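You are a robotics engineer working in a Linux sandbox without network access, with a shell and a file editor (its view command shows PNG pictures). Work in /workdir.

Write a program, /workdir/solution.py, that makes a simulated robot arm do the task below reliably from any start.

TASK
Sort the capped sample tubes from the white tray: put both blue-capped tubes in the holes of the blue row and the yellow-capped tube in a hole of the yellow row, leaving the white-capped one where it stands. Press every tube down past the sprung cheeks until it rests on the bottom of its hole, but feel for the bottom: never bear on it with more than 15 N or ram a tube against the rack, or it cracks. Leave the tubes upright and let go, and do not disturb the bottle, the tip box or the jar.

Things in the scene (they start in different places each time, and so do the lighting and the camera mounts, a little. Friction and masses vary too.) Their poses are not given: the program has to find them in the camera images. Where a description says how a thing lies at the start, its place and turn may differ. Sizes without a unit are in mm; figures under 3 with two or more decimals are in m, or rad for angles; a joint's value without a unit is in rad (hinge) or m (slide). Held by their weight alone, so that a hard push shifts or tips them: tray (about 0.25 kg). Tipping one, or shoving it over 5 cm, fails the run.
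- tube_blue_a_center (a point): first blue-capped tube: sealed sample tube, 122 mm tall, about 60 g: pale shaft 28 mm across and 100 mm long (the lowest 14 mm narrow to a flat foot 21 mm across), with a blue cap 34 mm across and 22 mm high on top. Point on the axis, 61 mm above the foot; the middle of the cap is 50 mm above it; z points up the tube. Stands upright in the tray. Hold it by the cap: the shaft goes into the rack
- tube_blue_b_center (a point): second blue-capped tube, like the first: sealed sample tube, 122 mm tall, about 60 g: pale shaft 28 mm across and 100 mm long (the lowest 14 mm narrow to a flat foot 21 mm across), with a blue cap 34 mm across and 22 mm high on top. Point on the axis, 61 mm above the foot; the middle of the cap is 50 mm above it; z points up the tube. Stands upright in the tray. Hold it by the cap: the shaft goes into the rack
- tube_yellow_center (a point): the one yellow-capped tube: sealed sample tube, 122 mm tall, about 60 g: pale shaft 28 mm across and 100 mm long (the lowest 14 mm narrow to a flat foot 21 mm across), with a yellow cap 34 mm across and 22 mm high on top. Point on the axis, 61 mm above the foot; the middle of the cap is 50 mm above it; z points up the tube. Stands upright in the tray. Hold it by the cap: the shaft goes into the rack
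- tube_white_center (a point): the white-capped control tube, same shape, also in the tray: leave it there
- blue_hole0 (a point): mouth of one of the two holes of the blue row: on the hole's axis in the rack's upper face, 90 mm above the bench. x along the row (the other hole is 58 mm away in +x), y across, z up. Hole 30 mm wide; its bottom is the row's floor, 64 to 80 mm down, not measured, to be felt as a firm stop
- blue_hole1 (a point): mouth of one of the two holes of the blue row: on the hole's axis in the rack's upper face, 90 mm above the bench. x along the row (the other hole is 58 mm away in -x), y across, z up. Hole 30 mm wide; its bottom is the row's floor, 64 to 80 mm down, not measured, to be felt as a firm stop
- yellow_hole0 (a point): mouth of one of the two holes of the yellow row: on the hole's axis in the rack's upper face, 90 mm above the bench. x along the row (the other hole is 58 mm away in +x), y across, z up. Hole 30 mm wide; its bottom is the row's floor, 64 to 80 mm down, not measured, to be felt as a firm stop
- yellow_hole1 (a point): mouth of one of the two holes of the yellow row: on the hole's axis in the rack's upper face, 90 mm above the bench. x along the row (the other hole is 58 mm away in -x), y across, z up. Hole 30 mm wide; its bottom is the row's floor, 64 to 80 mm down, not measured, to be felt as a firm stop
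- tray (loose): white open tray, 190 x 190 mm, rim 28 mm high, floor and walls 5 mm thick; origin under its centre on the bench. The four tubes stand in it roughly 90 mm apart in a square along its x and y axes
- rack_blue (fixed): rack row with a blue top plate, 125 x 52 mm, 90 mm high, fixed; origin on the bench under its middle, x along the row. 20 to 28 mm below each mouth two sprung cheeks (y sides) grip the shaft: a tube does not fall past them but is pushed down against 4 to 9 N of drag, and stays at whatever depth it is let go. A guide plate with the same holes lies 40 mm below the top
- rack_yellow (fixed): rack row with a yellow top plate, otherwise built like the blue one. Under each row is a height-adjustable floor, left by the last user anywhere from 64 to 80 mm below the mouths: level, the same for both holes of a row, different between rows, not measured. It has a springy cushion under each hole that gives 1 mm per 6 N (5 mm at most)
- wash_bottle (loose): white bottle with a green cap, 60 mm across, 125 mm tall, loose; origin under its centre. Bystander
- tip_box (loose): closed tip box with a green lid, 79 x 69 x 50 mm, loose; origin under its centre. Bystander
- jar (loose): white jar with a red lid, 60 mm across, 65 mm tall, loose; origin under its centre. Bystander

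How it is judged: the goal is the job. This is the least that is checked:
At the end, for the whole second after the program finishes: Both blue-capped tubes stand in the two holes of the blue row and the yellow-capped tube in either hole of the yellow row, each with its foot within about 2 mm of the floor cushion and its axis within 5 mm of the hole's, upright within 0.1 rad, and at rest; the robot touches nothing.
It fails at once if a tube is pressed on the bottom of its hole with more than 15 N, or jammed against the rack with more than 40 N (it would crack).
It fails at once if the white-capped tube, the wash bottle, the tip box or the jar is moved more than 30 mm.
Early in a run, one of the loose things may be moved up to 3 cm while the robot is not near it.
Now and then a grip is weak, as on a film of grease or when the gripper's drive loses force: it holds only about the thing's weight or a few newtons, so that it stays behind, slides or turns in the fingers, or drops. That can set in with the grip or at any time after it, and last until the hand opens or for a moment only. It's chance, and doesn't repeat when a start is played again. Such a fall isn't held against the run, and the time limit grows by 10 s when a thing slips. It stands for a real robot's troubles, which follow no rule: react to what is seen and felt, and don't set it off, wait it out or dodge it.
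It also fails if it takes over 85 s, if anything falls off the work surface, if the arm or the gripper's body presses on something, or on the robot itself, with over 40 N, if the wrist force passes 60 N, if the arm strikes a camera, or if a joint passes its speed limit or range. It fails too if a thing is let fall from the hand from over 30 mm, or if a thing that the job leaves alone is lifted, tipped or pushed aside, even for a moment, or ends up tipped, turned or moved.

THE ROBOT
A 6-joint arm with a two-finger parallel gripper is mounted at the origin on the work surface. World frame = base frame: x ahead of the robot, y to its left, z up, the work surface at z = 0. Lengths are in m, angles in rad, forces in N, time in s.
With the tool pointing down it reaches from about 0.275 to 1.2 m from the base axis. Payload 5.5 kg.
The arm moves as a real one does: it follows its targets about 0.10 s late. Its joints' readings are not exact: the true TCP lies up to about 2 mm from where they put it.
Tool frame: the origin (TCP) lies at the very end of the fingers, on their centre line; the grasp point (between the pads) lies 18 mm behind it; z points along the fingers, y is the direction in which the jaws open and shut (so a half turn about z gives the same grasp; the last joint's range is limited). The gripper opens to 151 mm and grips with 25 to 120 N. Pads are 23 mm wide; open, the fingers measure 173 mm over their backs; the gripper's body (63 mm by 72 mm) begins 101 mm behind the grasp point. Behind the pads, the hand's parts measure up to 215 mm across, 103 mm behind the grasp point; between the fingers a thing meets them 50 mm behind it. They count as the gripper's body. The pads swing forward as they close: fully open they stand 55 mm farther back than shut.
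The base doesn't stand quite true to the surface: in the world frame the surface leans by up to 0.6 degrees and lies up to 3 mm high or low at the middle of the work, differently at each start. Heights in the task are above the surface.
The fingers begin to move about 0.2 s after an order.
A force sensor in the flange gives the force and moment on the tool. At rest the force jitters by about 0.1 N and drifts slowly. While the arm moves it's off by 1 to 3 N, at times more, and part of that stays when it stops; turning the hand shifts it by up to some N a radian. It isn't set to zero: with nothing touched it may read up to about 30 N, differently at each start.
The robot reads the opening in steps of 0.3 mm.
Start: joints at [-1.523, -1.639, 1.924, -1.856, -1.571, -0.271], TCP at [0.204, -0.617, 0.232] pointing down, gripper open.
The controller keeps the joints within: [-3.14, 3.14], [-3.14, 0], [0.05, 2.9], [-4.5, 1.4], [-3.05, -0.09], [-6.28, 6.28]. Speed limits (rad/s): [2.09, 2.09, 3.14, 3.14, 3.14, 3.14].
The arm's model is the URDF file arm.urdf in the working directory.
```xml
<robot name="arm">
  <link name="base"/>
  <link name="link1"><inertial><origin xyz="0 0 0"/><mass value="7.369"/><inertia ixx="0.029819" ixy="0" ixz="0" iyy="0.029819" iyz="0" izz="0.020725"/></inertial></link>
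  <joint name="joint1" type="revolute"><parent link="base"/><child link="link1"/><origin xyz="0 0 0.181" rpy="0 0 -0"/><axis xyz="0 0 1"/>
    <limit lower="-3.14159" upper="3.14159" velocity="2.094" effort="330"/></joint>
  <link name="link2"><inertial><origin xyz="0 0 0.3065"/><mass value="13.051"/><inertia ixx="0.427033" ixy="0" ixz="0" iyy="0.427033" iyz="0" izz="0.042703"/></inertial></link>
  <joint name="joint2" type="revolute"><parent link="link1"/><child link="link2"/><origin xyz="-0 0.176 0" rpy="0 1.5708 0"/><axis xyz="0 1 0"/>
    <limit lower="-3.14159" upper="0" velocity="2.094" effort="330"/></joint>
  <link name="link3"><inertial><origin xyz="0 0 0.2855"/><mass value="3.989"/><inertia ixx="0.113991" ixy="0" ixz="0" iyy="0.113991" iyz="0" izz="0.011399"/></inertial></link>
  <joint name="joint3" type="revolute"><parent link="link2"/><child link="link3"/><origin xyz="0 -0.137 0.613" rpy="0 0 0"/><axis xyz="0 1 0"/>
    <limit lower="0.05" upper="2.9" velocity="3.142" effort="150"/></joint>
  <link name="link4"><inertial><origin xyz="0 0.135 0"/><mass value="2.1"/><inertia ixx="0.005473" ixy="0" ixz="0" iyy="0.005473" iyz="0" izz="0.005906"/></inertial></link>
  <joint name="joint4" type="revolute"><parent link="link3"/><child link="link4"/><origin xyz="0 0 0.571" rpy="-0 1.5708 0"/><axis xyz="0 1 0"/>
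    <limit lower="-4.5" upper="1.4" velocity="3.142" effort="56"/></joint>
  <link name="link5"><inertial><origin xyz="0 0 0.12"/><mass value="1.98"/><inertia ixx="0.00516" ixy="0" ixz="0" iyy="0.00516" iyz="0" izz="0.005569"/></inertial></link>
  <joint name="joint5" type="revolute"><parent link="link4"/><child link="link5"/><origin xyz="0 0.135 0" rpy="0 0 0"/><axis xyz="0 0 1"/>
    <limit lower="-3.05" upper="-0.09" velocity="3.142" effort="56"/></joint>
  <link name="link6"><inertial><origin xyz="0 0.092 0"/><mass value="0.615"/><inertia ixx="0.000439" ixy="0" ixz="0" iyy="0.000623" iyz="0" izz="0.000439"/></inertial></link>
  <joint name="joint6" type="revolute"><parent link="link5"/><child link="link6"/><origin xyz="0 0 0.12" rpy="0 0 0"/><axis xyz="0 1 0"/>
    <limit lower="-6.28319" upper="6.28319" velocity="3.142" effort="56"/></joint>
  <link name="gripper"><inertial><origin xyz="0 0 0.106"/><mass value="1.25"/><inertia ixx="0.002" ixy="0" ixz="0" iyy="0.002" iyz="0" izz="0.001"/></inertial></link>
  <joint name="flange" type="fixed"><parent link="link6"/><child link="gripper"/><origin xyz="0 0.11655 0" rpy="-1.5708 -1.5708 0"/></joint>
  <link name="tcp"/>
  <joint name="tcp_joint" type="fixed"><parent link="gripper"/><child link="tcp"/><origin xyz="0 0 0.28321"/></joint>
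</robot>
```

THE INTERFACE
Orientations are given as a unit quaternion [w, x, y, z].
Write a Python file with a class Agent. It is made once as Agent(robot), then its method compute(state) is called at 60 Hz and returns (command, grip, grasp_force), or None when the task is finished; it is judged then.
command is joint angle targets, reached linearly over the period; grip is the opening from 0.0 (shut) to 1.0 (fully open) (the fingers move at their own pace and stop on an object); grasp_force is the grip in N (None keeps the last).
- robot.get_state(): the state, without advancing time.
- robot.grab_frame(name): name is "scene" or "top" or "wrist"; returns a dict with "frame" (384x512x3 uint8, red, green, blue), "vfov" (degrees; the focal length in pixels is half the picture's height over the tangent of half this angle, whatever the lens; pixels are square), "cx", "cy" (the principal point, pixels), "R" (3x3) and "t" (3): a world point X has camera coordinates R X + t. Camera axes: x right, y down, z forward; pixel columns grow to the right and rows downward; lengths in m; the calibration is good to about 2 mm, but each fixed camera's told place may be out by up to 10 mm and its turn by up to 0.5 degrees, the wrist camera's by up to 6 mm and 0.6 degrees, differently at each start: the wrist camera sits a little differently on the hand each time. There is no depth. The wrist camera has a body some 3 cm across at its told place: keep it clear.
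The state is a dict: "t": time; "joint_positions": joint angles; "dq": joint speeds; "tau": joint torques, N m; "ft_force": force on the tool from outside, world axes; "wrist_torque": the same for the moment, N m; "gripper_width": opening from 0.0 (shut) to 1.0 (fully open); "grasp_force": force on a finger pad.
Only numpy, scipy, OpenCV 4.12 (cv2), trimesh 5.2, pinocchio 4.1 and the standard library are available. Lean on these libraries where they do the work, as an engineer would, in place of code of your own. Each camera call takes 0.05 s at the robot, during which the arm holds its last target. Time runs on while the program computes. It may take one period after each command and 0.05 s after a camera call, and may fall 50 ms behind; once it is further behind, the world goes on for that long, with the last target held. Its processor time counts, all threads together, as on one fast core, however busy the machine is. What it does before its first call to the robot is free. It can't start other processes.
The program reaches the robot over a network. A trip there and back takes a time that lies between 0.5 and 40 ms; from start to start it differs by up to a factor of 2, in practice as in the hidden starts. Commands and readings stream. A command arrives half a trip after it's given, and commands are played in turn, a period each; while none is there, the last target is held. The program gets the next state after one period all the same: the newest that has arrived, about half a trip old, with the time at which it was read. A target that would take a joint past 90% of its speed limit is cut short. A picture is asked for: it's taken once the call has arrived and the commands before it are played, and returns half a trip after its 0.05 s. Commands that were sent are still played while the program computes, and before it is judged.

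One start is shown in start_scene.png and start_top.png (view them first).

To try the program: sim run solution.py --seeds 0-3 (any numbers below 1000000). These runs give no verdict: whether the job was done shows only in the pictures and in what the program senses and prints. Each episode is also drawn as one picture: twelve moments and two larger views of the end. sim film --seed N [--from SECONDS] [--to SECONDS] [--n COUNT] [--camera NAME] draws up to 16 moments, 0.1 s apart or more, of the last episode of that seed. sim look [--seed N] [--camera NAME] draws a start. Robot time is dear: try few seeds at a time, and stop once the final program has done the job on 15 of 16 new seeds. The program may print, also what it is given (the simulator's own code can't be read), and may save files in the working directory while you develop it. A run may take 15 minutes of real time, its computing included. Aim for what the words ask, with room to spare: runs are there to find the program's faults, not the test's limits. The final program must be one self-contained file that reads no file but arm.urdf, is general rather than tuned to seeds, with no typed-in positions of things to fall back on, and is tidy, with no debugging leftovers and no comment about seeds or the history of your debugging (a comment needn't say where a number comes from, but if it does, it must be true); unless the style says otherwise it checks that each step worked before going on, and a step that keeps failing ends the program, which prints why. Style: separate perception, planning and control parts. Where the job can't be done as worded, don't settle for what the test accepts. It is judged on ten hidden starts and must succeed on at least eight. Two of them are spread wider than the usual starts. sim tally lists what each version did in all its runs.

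View /workdir/start_scene.png

View /workdir/start_top.png

```bash
cd /workdir; ls -la; cat arm.urdf | head -5; sim --help; sim run --help; sim look --help; sim film --help; nproc; python -V
```

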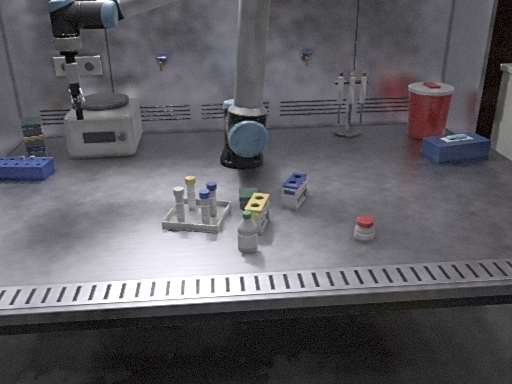

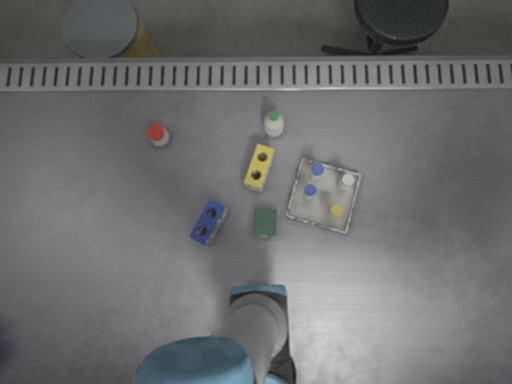

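```text
total 548
drwxr-xr-x  3 agent agent   4096 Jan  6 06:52 .
drwxr-xr-x 23 root  root    4096 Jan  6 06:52 ..
-rw-r--r--  1 agent agent   2863 Jan  1  1970 arm.urdf
drwxr-xr-x  2 agent agent   4096 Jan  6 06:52 pics
-rw-r--r--  1 agent agent 291656 Jan  1  1970 start_scene.png
-rw-r--r--  1 agent agent 248702 Jan  1  1970 start_top.png
<robot name="arm">
  <link name="base"/>
  <link name="link1"><inertial><origin xyz="0 0 0"/><mass value="7.369"/><inertia ixx="0.029819" ixy="0" ixz="0" iyy="0.029819" iyz="0" izz="0.020725"/></inertial></link>
  <joint name="joint1" type="revolute"><parent link="base"/><child link="link1"/><origin xyz="0 0 0.181" rpy="0 0 -0"/><axis xyz="0 0 1"/>
    <limit lower="-3.14159" upper="3.14159" velocity="2.094" effort="330"/></joint>
usage: sim [-h] {run,look,film,tally} ...

positional arguments:
  {run,look,film,tally}

options:
  -h, --help            show this help message and exit
usage: sim run [-h] [--seeds SEEDS] [--film] program

positional arguments:
  program

options:
  -h, --help     show this help message and exit
  --seeds SEEDS
  --film
usage: sim look [-h] [--seed SEED] [--camera CAMERA]

options:
  -h, --help       show this help message and exit
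  --seed SEED
  --camera CAMERA
usage: sim film [-h] [--seed SEED] [--from START] [--to STOP] [--n N]
                [--camera CAMERA]

options:
  -h, --help       show this help message and exit
  --seed SEED
  --from START
  --to STOP
  --n N
  --camera CAMERA
4
Python 3.13.15
```

```bash
cd /workdir; for s in 0 1 2 3 4 5 6 7; do sim look --seed $s --camera top; done; sim look --seed 0 --camera wrist; sim look --seed 0; ls pics; sim tally
```

```text
picture: /workdir/pics/look_1.png
picture: /workdir/pics/look_2.png
picture: /workdir/pics/look_3.png
picture: /workdir/pics/look_4.png
picture: /workdir/pics/look_5.png
picture: /workdir/pics/look_6.png
picture: /workdir/pics/look_7.png
picture: /workdir/pics/look_8.png
picture: /workdir/pics/look_9.png
picture: /workdir/pics/look_10.png
look_1.png
look_10.png
look_2.png
look_3.png
look_4.png
look_5.png
look_6.png
look_7.png
look_8.png
look_9.png
no runs yet
```

```bash
cd /workdir; python -c "
import cv2,numpy as np
ims=[cv2.imread(f'pics/look_{i}.png') for i in range(1,11)]
print([i.shape for i in ims])
ims=[cv2.resize(i,(512,384)) for i in ims]+[np.zeros((384,512,3),'uint8')]*2
cv2.imwrite('m.png',np.vstack([np.hstack(ims[i:i+3]) for i in range(0,12,3)]))"
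```

View /workdir/m.png

```text
[(384, 512, 3), (384, 512, 3), (384, 512, 3), (384, 512, 3), (384, 512, 3), (384, 512, 3), (384, 512, 3), (384, 512, 3), (384, 512, 3), (384, 512, 3)]
```

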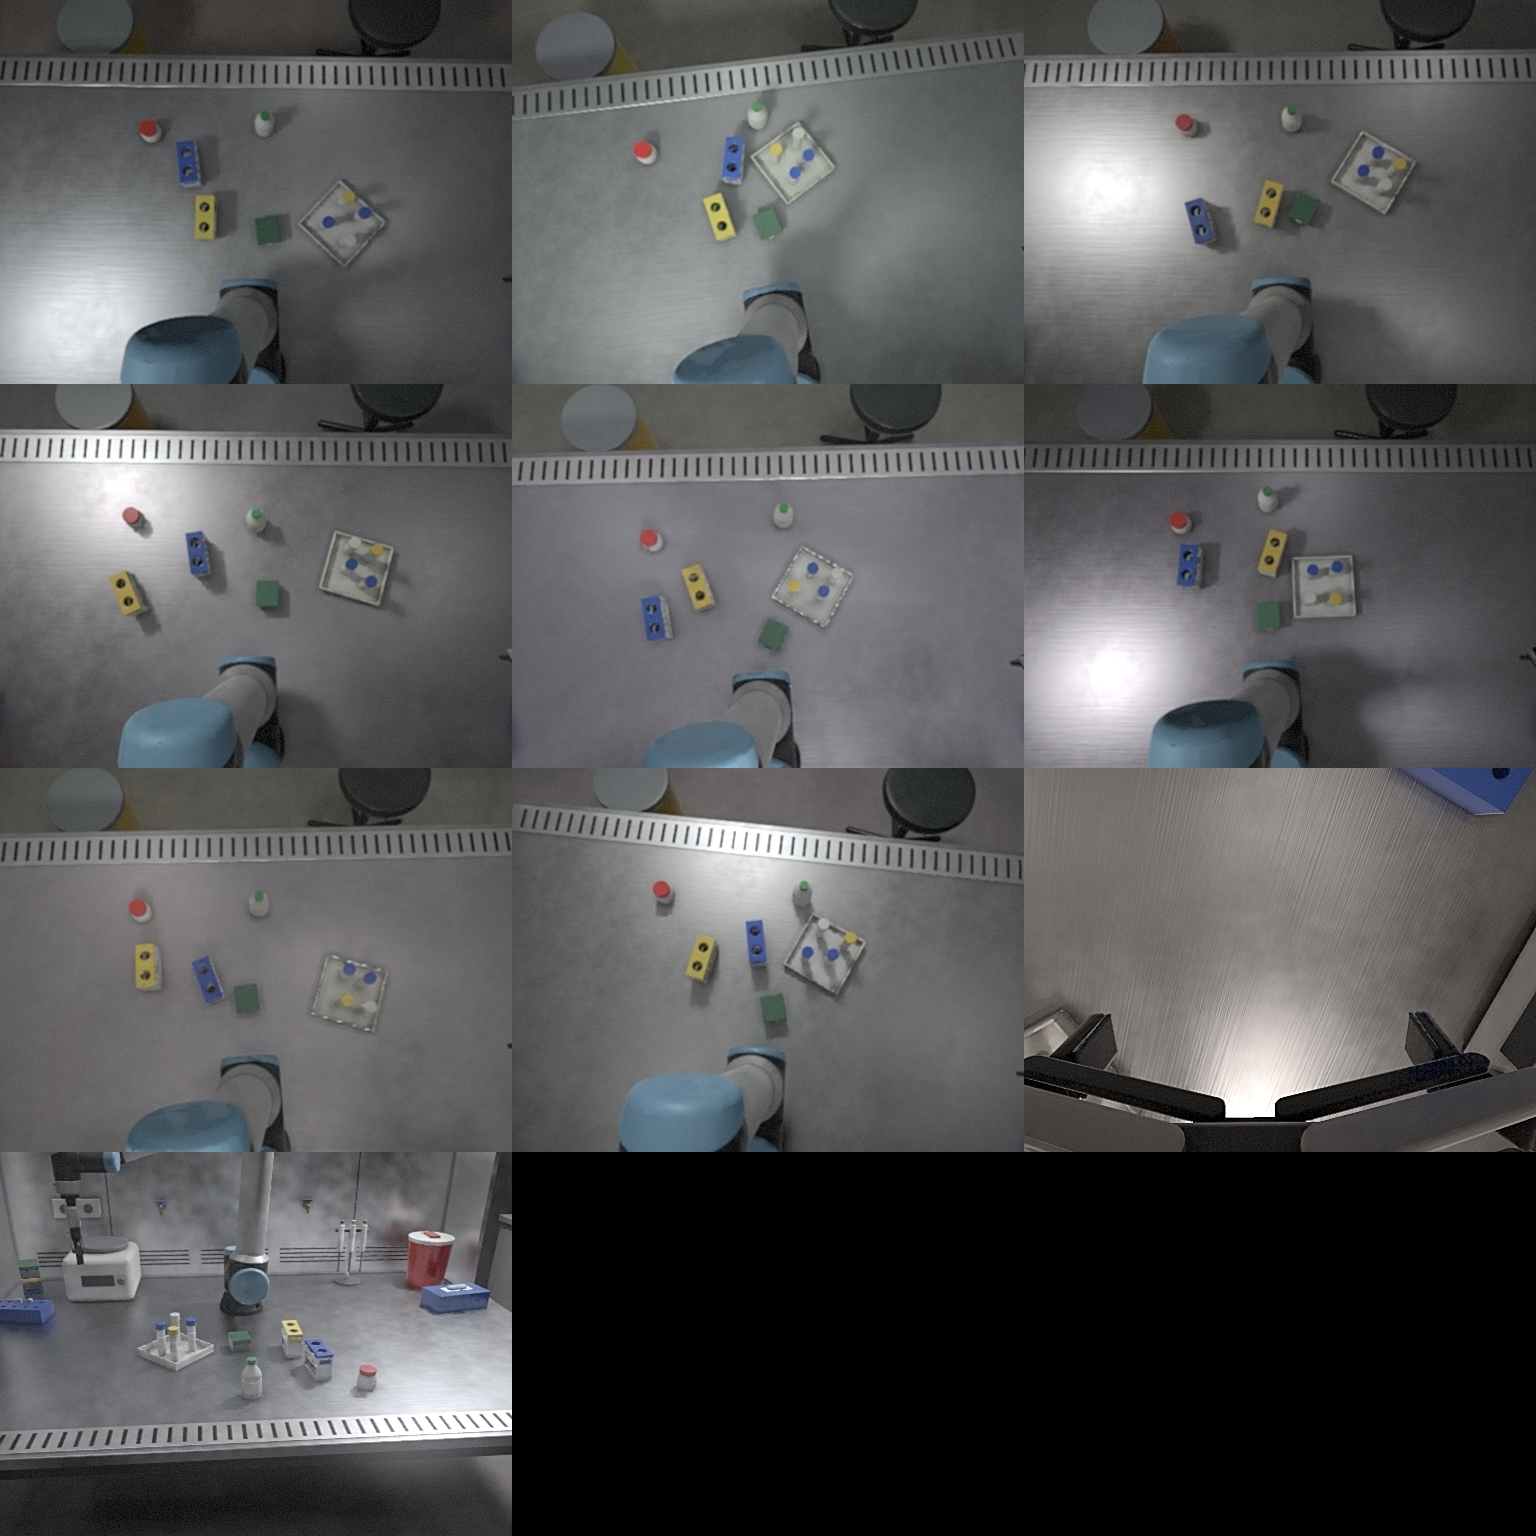

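```bash
mkdir -p /workdir/dev && cd /workdir; cat > dev/explore.py <<'E'
import numpy as np, cv2, pickle, pinocchio as pin, time
from scipy.spatial.transform import Rotation as Rot
class Agent:
    def __init__(s, robot):
        s.m=pin.buildModelFromUrdf('arm.urdf'); s.d=s.m.createData(); s.f=s.m.getFrameId('tcp')
        s.r=robot; s.g=None; s.grip=1.0; s.shots=[]; s.log=[]
    def fk(s,q):
        pin.framesForwardKinematics(s.m,s.d,q); return s.d.oMf[s.f].homogeneous.copy()
    def ik(s,p,R,q):
        q=q.copy()
        for i in range(20):
            T=s.fk(q); e=np.r_[p-T[:3,3],pin.log3(R@T[:3,:3].T)]
            if np.abs(e).max()<1e-6: break
            J=pin.computeFrameJacobian(s.m,s.d,q,s.f,pin.LOCAL_WORLD_ALIGNED)
            q+=np.linalg.solve(J,e)
        return q
    def move(s,p,yaw,T):
        T0=s.fk(s.q); R=Rot.from_euler('z',yaw).as_matrix()@np.diag([1,-1,-1.]); w=pin.log3(R@T0[:3,:3].T)
        n=int(T*60)
        for i in range(1,n+1):
            u=i/n; u=u**3*(10-15*u+6*u*u)
            s.q=s.ik(T0[:3,3]+(np.array(p)-T0[:3,3])*u,pin.exp3(w*u)@T0[:3,:3],s.q); yield
        for i in range(24): yield
    def shot(s,n,tag):
        f=s.r.grab_frame(n); f['T']=s.fk(np.array(s.st['joint_positions'])); f['Tc']=s.fk(s.q); f['tag']=tag; f['name']=n; f['w']=s.st['gripper_width']; s.shots.append(f); return f
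    def run(s):
        s.q=np.array(s.st['joint_positions']); print(s.fk(s.q).round(3))
        for n in ['scene','wrist','top']:
            f=s.shot(n,'start'); C=-f['R'].T@f['t']; print(n,f['vfov'],f['cx'],f['cy'],C, f.keys())
            if n=='wrist':
                T=f['T']; print(T[:3,:3].T@(C-T[:3,3]), T[:3,:3].T@f['R'].T)
            yield
        def back(u,v,z):
            fl=192/np.tan(np.radians(f['vfov'])/2); d=f['R'].T@np.array([(u-f['cx'])/fl,(v-f['cy'])/fl,1]); return C+d*(z-C[2])/d[2]
        tray=back(347,215,.12); rb=back(188,162,.09); ry=back(205,217,.09); cap=back(328.5,222,.122)
        print(tray,rb,ry,cap)
        T=s.fk(s.q); y0=np.arctan2(T[1,0],T[0,0]); print(y0)
        s.grip=.45
        yield from s.move([*tray[:2],.25],y0+.6,2.); s.shot('wrist','tray'); yield
        for yaw in [y0+1.6,y0+2.6]:
            yield from s.move([*tray[:2],.2],yaw,1.2); s.shot('wrist','tray'); yield
        yield from s.move([*cap[:2],.16],yaw,1.); s.shot('wrist','cap'); yield
        for g in [0.,.22,.45]:
            s.grip=g
            for i in range(70): yield
            s.shot('wrist','grip'); s.shot('scene','grip')
        yield from s.move([*cap[:2],.22],yaw,.7)
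        for yaw in [y0+2.6,y0+1.6,y0+.6]:
            yield from s.move([*(rb+ry)[:2]/2,.22],yaw,1.5); s.shot('wrist','racks'); yield
        yield from s.move([*rb[:2],.14],yaw,1.); s.shot('wrist','rb'); yield
        yield from s.move([*ry[:2],.14],yaw,1.); s.shot('wrist','ry'); yield
        pickle.dump((s.shots,s.log),open('dev/ex.pkl','wb'))
    def compute(s,st):
        s.st=st
        if s.g is None: s.g=s.run()
        try: next(s.g)
        except StopIteration: return None
        s.log.append((dict(st),s.q.copy(),s.grip))
        return s.q,s.grip,40.
E
sim run dev/explore.py --seeds 0; ls pics dev
```

```text
seed 0: ran (22.67 s)
  peaks (forces smoothed over 0.04 s; joint_speed as a share of its limit): {'wrist_N': 1.84, 'joint_speed': 0.52}
  printed:
    [[ 0.313 -0.95  -0.     0.204]
     [-0.95  -0.313  0.    -0.617]
     [-0.     0.    -1.     0.232]
     [ 0.     0.     0.     1.   ]]
    scene 41.08660730569653 246.26532821898974 192.53814095844805 [ 2.07972924 -0.16411814  0.81230199] dict_keys(['frame', 'vfov', 'cx', 'cy', 'R', 't', 'T', 'Tc', 'tag', 'name', 'w'])
    wrist 55.05900548355355 259.33238719212125 195.34421112733708 [ 0.22194137 -0.71585028  0.45525851] dict_keys(['frame', 'vfov', 'cx', 'cy', 'R', 't', 'T', 'Tc', 'tag', 'name', 'w'])
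    [ 0.09932841  0.01360385 -0.22324402] [[ 9.31841865e-04 -9.32314292e-01 -3.61647884e-01]
     [ 9.99999565e-01  8.54468346e-04  3.73867548e-04]
     [-3.95453898e-05 -3.61648075e-01  9.32314683e-01]]
    top 52.57289530744366 261.3036965753364 185.34090409277565 [ 0.31414109 -0.02601339  1.21923079] dict_keys(['frame', 'vfov', 'cx', 'cy', 'R', 't', 'T', 'Tc', 'tag', 'name', 'w'])
    [ 0.44358597 -0.26247422  0.12      ] [0.60307655 0.20167355 0.09      ] [0.43818757 0.1447918  0.09      ] [ 0.42313257 -0.20923489  0.122     ]
    -1.2519812804243686
seed 0 drawn, picture: /workdir/pics/film_1_0.png
1 run
dev:
ex.pkl
explore.py

pics:
film_1_0.png
look_1.png
look_10.png
look_2.png
look_3.png
look_4.png
look_5.png
look_6.png
look_7.png
look_8.png
look_9.png
```

```bash
cd /workdir; python -c "
import cv2,numpy as np,pickle
S,L=pickle.load(open('dev/ex.pkl','rb'))
ims=[s['frame'][...,::-1] for s in S if s['name']=='wrist'][1:]
print(len(ims))
cv2.imwrite('m.png',np.vstack([np.hstack(ims[i:i+3]) for i in range(0,12,3)]))
np.set_printoptions(precision=5,suppress=True)
for s in S:
  if s['name']=='wrist':
    T=s['T'];C=-s['R'].T@s['t'];print(s['tag'],T[:3,:3].T@(C-T[:3,3]),(T[:3,:3].T@s['R'].T)[0],(T-s['Tc'])[:3,3],s['w'])
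for i in range(0,len(L),20): print(round(L[i][0]['t'],3),np.round(L[i][0]['ft_force'],2),np.round(L[i][0]['wrist_torque'],2),round(L[i][0]['gripper_width'],3),L[i][2],L[i][0]['grasp_force'])
"
```

View /workdir/m.png

View /workdir/pics/film_1_0.png

```text
12
start [ 0.09933  0.0136  -0.22324] [ 0.00093 -0.93231 -0.36165] [ 0.00002 -0.00001  0.00001] 1.0005039787798409
tray [ 0.09932  0.0136  -0.22325] [ 0.00091 -0.93232 -0.36163] [ 0. -0. -0.] 0.44972148541114065
tray [ 0.09933  0.01359 -0.22324] [ 0.00093 -0.93232 -0.36164] [-0.      -0.00001  0.00001] 0.44972148541114065
tray [ 0.09933  0.0136  -0.22325] [ 0.00091 -0.93232 -0.36164] [-0.00001  0.      -0.     ] 0.44972148541114065
cap [ 0.09932  0.0136  -0.22325] [ 0.0009  -0.93232 -0.36164] [ 0.       0.00001 -0.     ] 0.44972148541114065
grip [ 0.09934  0.0136  -0.22324] [ 0.00094 -0.93232 -0.36164] [-0.      -0.00001  0.     ] 0.0
grip [ 0.09932  0.0136  -0.22325] [ 0.00092 -0.93231 -0.36165] [-0.       0.00001 -0.00001] 0.2206498673740053
grip [ 0.09934  0.01359 -0.22324] [ 0.00092 -0.93232 -0.36163] [ 0.00001 -0.00001  0.00001] 0.44972148541114065
racks [ 0.09932  0.0136  -0.22324] [ 0.00091 -0.93232 -0.36164] [0.      0.00001 0.     ] 0.44972148541114065
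racks [ 0.09932  0.01359 -0.22323] [ 0.00092 -0.93231 -0.36166] [ 0.00001 -0.       0.00001] 0.44972148541114065
racks [ 0.09933  0.0136  -0.22325] [ 0.00092 -0.93232 -0.36163] [ 0.  0. -0.] 0.44972148541114065
rb [ 0.09933  0.0136  -0.22325] [ 0.00091 -0.93231 -0.36165] [ 0.00001  0.      -0.     ] 0.44972148541114065
ry [ 0.09933  0.0136  -0.22324] [ 0.0009  -0.93231 -0.36166] [0.      0.      0.00001] 0.44972148541114065
0.0 [  8.13  15.77 -26.43] [ 0.53 -0.02  0.15] 1.001 1.0 0.0
0.517 [  7.61  15.01 -26.96] [0.41 0.07 0.14] 0.953 0.45 0.0
0.85 [  6.93  13.6  -26.58] [0.34 0.11 0.14] 0.583 0.45 0.0
1.183 [  6.16  14.85 -26.45] [0.42 0.1  0.13] 0.45 0.45 0.0
1.517 [  5.25  17.25 -26.82] [0.5  0.04 0.12] 0.45 0.45 0.0
1.85 [  4.38  16.   -26.99] [0.53 0.01 0.11] 0.45 0.45 0.0
2.183 [  2.57  15.92 -26.8 ] [0.47 0.05 0.11] 0.45 0.45 0.0
2.517 [  2.39  15.17 -26.61] [0.37 0.14 0.1 ] 0.45 0.45 0.0
2.908 [  2.62  14.79 -26.39] [0.35 0.13 0.1 ] 0.45 0.45 0.0
3.242 [  1.18  13.68 -25.61] [0.29 0.15 0.09] 0.45 0.45 0.0
3.575 [ -1.66  10.12 -26.69] [0.12 0.12 0.05] 0.45 0.45 0.0
3.908 [ -2.26   8.59 -26.76] [0.03 0.09 0.03] 0.45 0.45 0.0
4.242 [ -2.82   8.58 -25.99] [0.04 0.09 0.02] 0.45 0.45 0.0
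4.633 [ -2.51   8.5  -26.26] [0.03 0.09 0.01] 0.45 0.45 0.0
4.967 [ -2.3    5.42 -25.82] [-0.05  0.01 -0.01] 0.45 0.45 0.0
5.3 [ -0.2    1.25 -26.66] [-0.1  -0.16 -0.  ] 0.45 0.45 0.0
5.633 [  0.05   0.34 -26.2 ] [-0.12 -0.23 -0.  ] 0.45 0.45 0.0
5.967 [  0.32   0.03 -26.13] [-0.12 -0.23 -0.  ] 0.45 0.45 0.0
6.367 [  0.45  -0.75 -25.91] [-0.22 -0.27  0.  ] 0.45 0.45 0.0
6.7 [  1.68   0.04 -25.79] [-0.09 -0.23 -0.  ] 0.45 0.45 0.0
7.033 [  0.53  -0.13 -26.74] [-0.04 -0.2  -0.01] 0.45 0.45 0.0
7.367 [  0.29   0.24 -26.37] [-0.12 -0.23 -0.01] 0.45 0.45 0.0
7.758 [  0.45   0.19 -26.4 ] [-0.13 -0.24 -0.  ] 0.446 0.0 0.0
8.092 [  0.41   0.23 -26.28] [-0.12 -0.24 -0.  ] 0.099 0.0 0.0
8.425 [  0.52   0.08 -26.38] [-0.12 -0.23 -0.01] 0.0 0.0 0.0
8.875 [  0.4   -0.09 -26.45] [-0.12 -0.22 -0.  ] 0.0 0.22 0.0
9.208 [  0.26  -0.03 -26.25] [-0.12 -0.22  0.  ] 0.175 0.22 0.0
9.542 [  0.43   0.1  -26.35] [-0.12 -0.23  0.  ] 0.221 0.22 0.0
9.875 [  0.39   0.16 -26.33] [-0.12 -0.23 -0.01] 0.221 0.22 0.0
10.317 [  0.31  -0.07 -26.26] [-0.11 -0.23  0.  ] 0.224 0.45 0.0
10.65 [  0.47   0.16 -26.16] [-0.12 -0.22 -0.01] 0.45 0.45 0.0
10.983 [  0.57   0.09 -26.21] [-0.11 -0.23 -0.01] 0.45 0.45 0.0
11.433 [  0.43   0.36 -26.14] [-0.13 -0.23 -0.  ] 0.45 0.45 0.0
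11.767 [  0.13  -0.57 -27.19] [-0.11 -0.24 -0.  ] 0.45 0.45 0.0
12.1 [  0.37   0.11 -25.93] [-0.12 -0.23 -0.01] 0.45 0.45 0.0
12.433 [  0.23   0.42 -26.67] [-0.11 -0.22 -0.01] 0.45 0.45 0.0
12.767 [ -0.42  -1.43 -26.22] [-0.36 -0.17 -0.01] 0.45 0.45 0.0
13.1 [  0.49  -0.25 -26.98] [-0.36 -0.16 -0.01] 0.45 0.45 0.0
13.433 [ -0.35   1.14 -25.08] [-0.02 -0.25 -0.  ] 0.45 0.45 0.0
13.767 [  0.2    1.53 -25.07] [ 0.18 -0.31 -0.01] 0.45 0.45 0.0
14.1 [  0.11   0.37 -26.11] [-0.1  -0.22 -0.  ] 0.45 0.45 0.0
14.492 [  0.28   0.14 -26.47] [-0.14 -0.21 -0.  ] 0.45 0.45 0.0
14.825 [ -0.4    0.42 -26.28] [-0.13 -0.2   0.01] 0.45 0.45 0.0
15.158 [ -2.3    2.58 -26.71] [-0.14 -0.11  0.01] 0.45 0.45 0.0
15.492 [ -3.14   5.41 -25.97] [-0.06  0.03 -0.  ] 0.45 0.45 0.0
15.825 [ -2.67   7.96 -26.56] [-0.01  0.09  0.02] 0.45 0.45 0.0
16.158 [ -2.68   8.54 -26.54] [0.02 0.09 0.02] 0.45 0.45 0.0
16.55 [ -2.86   8.6  -26.38] [0.03 0.1  0.01] 0.45 0.45 0.0
16.883 [ -1.69   8.6  -26.17] [0.04 0.1  0.02] 0.45 0.45 0.0
17.217 [ -1.21  11.38 -26.93] [0.15 0.15 0.06] 0.45 0.45 0.0
17.55 [  1.14  14.83 -27.48] [0.28 0.16 0.07] 0.45 0.45 0.0
17.883 [  2.59  15.35 -26.58] [0.35 0.13 0.1 ] 0.45 0.45 0.0
18.217 [  2.91  15.08 -26.28] [0.35 0.12 0.11] 0.45 0.45 0.0
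18.608 [  1.81  15.22 -25.85] [0.32 0.25 0.1 ] 0.45 0.45 0.0
18.942 [  2.62  15.65 -25.85] [0.33 0.19 0.11] 0.45 0.45 0.0
19.275 [  2.54  15.45 -27.31] [ 0.41 -0.01  0.11] 0.45 0.45 0.0
19.608 [  2.77  15.51 -26.33] [0.35 0.11 0.11] 0.45 0.45 0.0
20.0 [  3.24  15.58 -26.16] [0.38 0.05 0.1 ] 0.45 0.45 0.0
20.333 [  4.54  15.4  -26.73] [ 0.44 -0.11  0.1 ] 0.45 0.45 0.0
20.667 [  1.98  14.89 -27.37] [0.29 0.37 0.11] 0.45 0.45 0.0
21.0 [  2.53  15.26 -26.44] [0.35 0.15 0.1 ] 0.45 0.45 0.0
```

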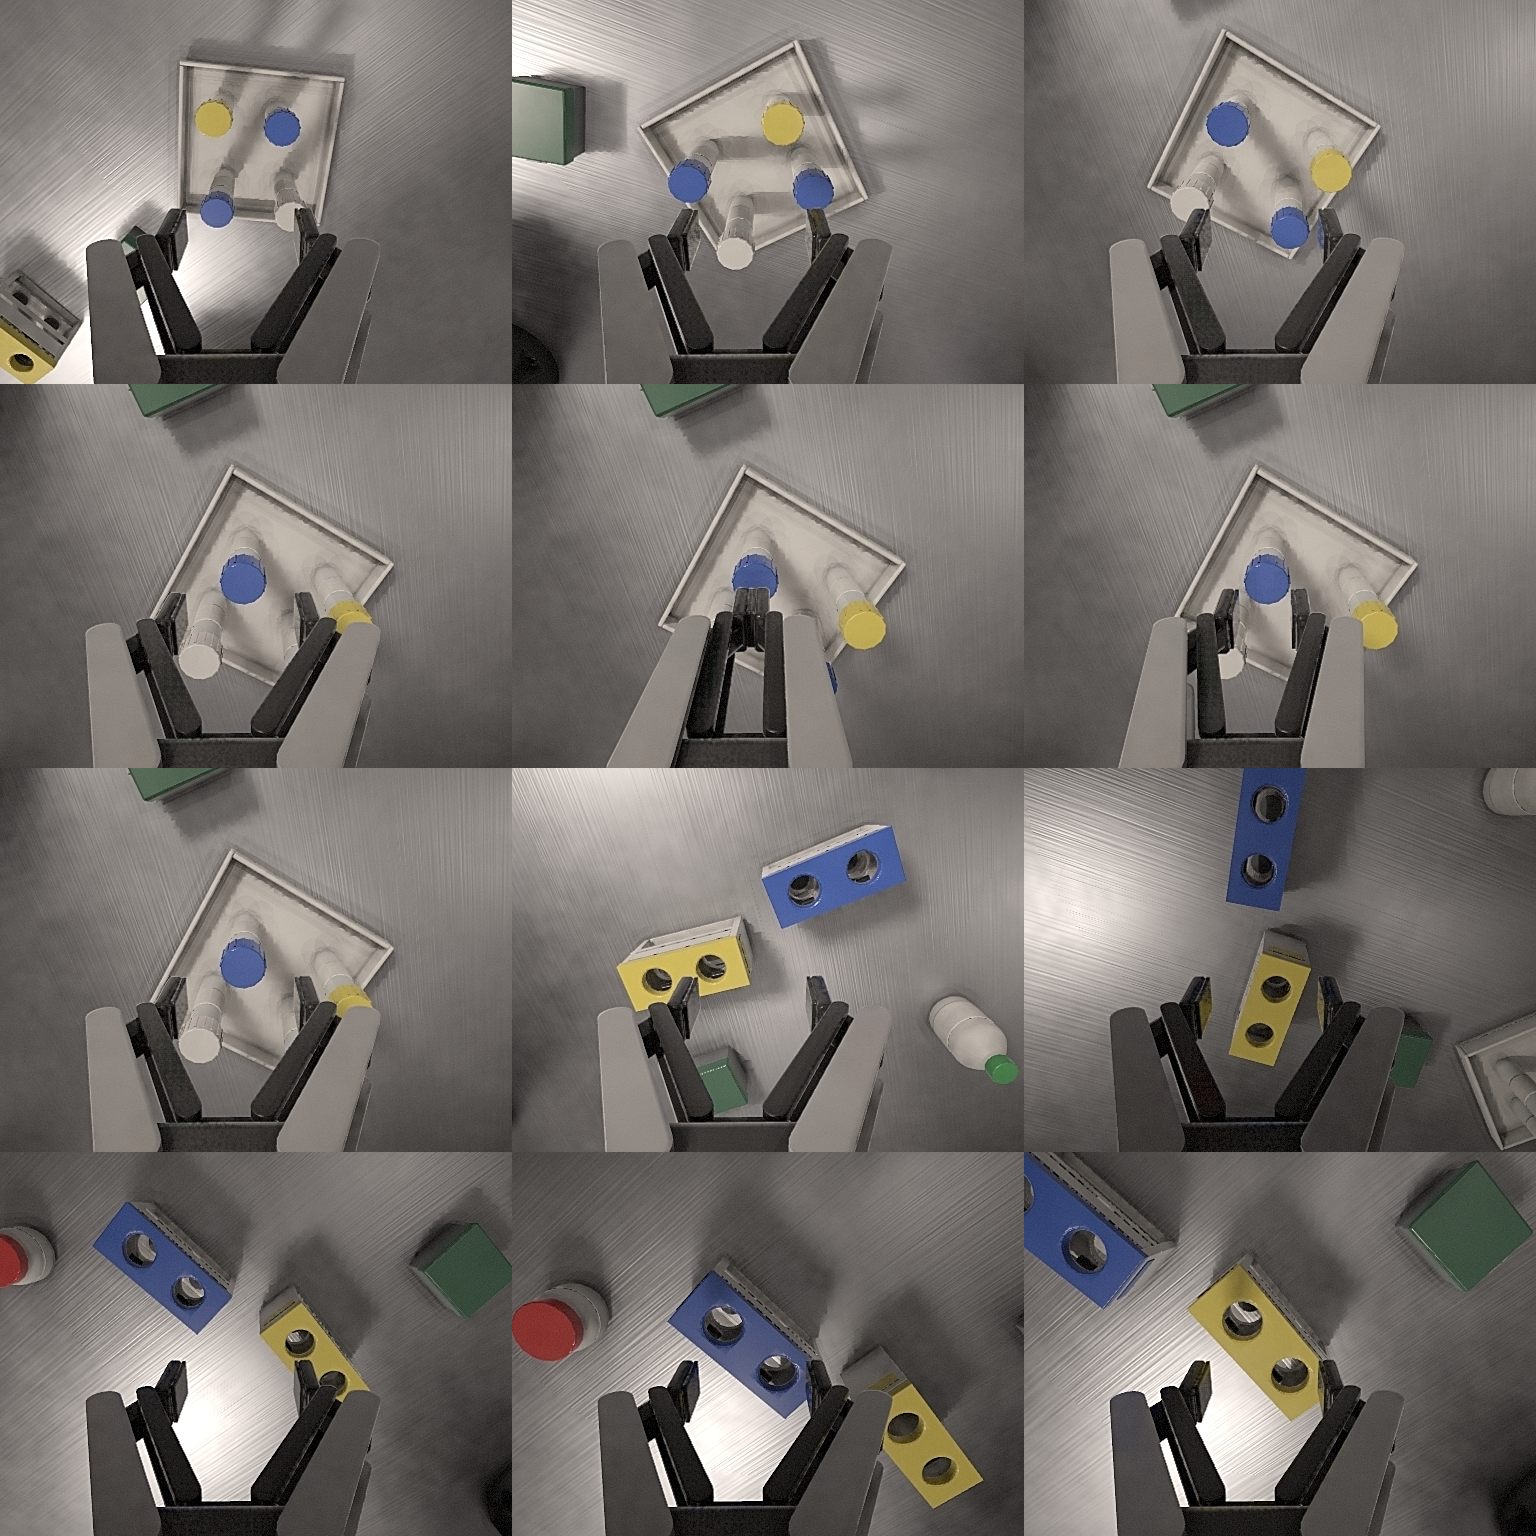

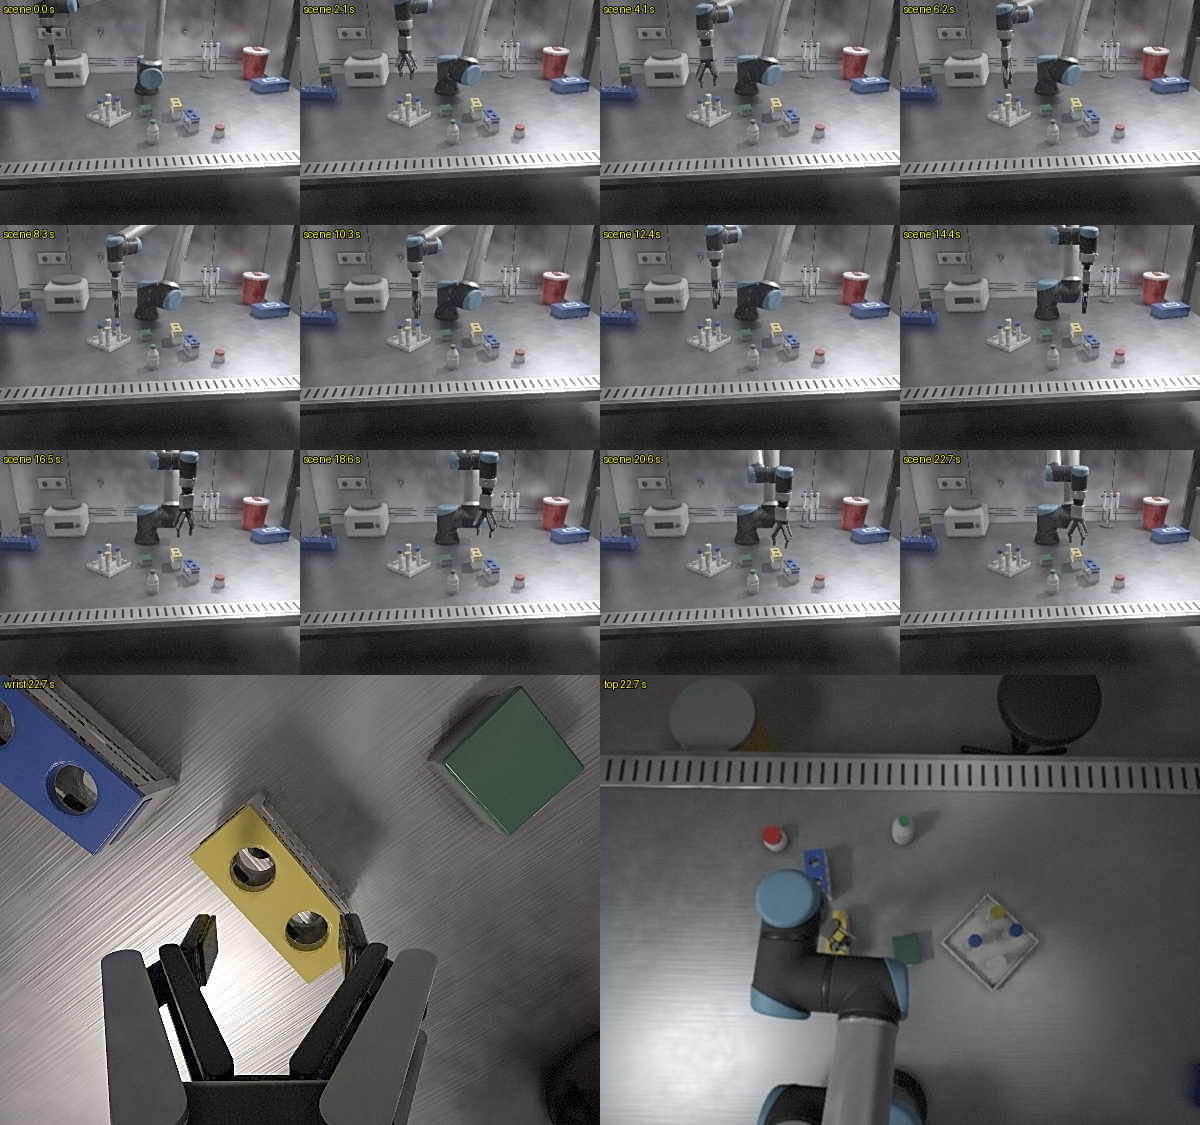

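```bash
cd /workdir; python -c "
import cv2,numpy as np,pickle
S,L=pickle.load(open('dev/ex.pkl','rb'))
ims=[s['frame'][...,::-1] for s in S if s['name']=='wrist'][1:]
z=lambda i,x,y: cv2.resize(ims[i][y:y+160,x:x+200],None,fx=4,fy=4,interpolation=cv2.INTER_CUBIC)
cv2.imwrite('m.png',np.vstack([np.hstack([z(7,220,30),z(11,150,100)]),np.hstack([z(5,170,150),z(1,150,90)])]))
for i,x,y in [(7,320,110),(7,170,200),(11,200,140),(11,50,50),(5,243,195),(1,270,125),(1,220,250),(1,330,130),(1,40,120)]: print(ims[i][y,x][::-1], cv2.cvtColor(ims[i],cv2.COLOR_BGR2HSV)[y,x])
"
```

View /workdir/m.png

```text
[ 72  95 158] [112 139 158]
[206 183  93] [ 24 140 206]
[152 134  68] [ 24 141 152]
[ 54  70 118] [113 138 118]
[ 85 101 156] [113 116 156]
[192 171  89] [ 24 137 192]
[194 184 174] [ 15  26 194]
[115 110 107] [ 11  18 115]
[137 143 129] [ 43  25 143]
```

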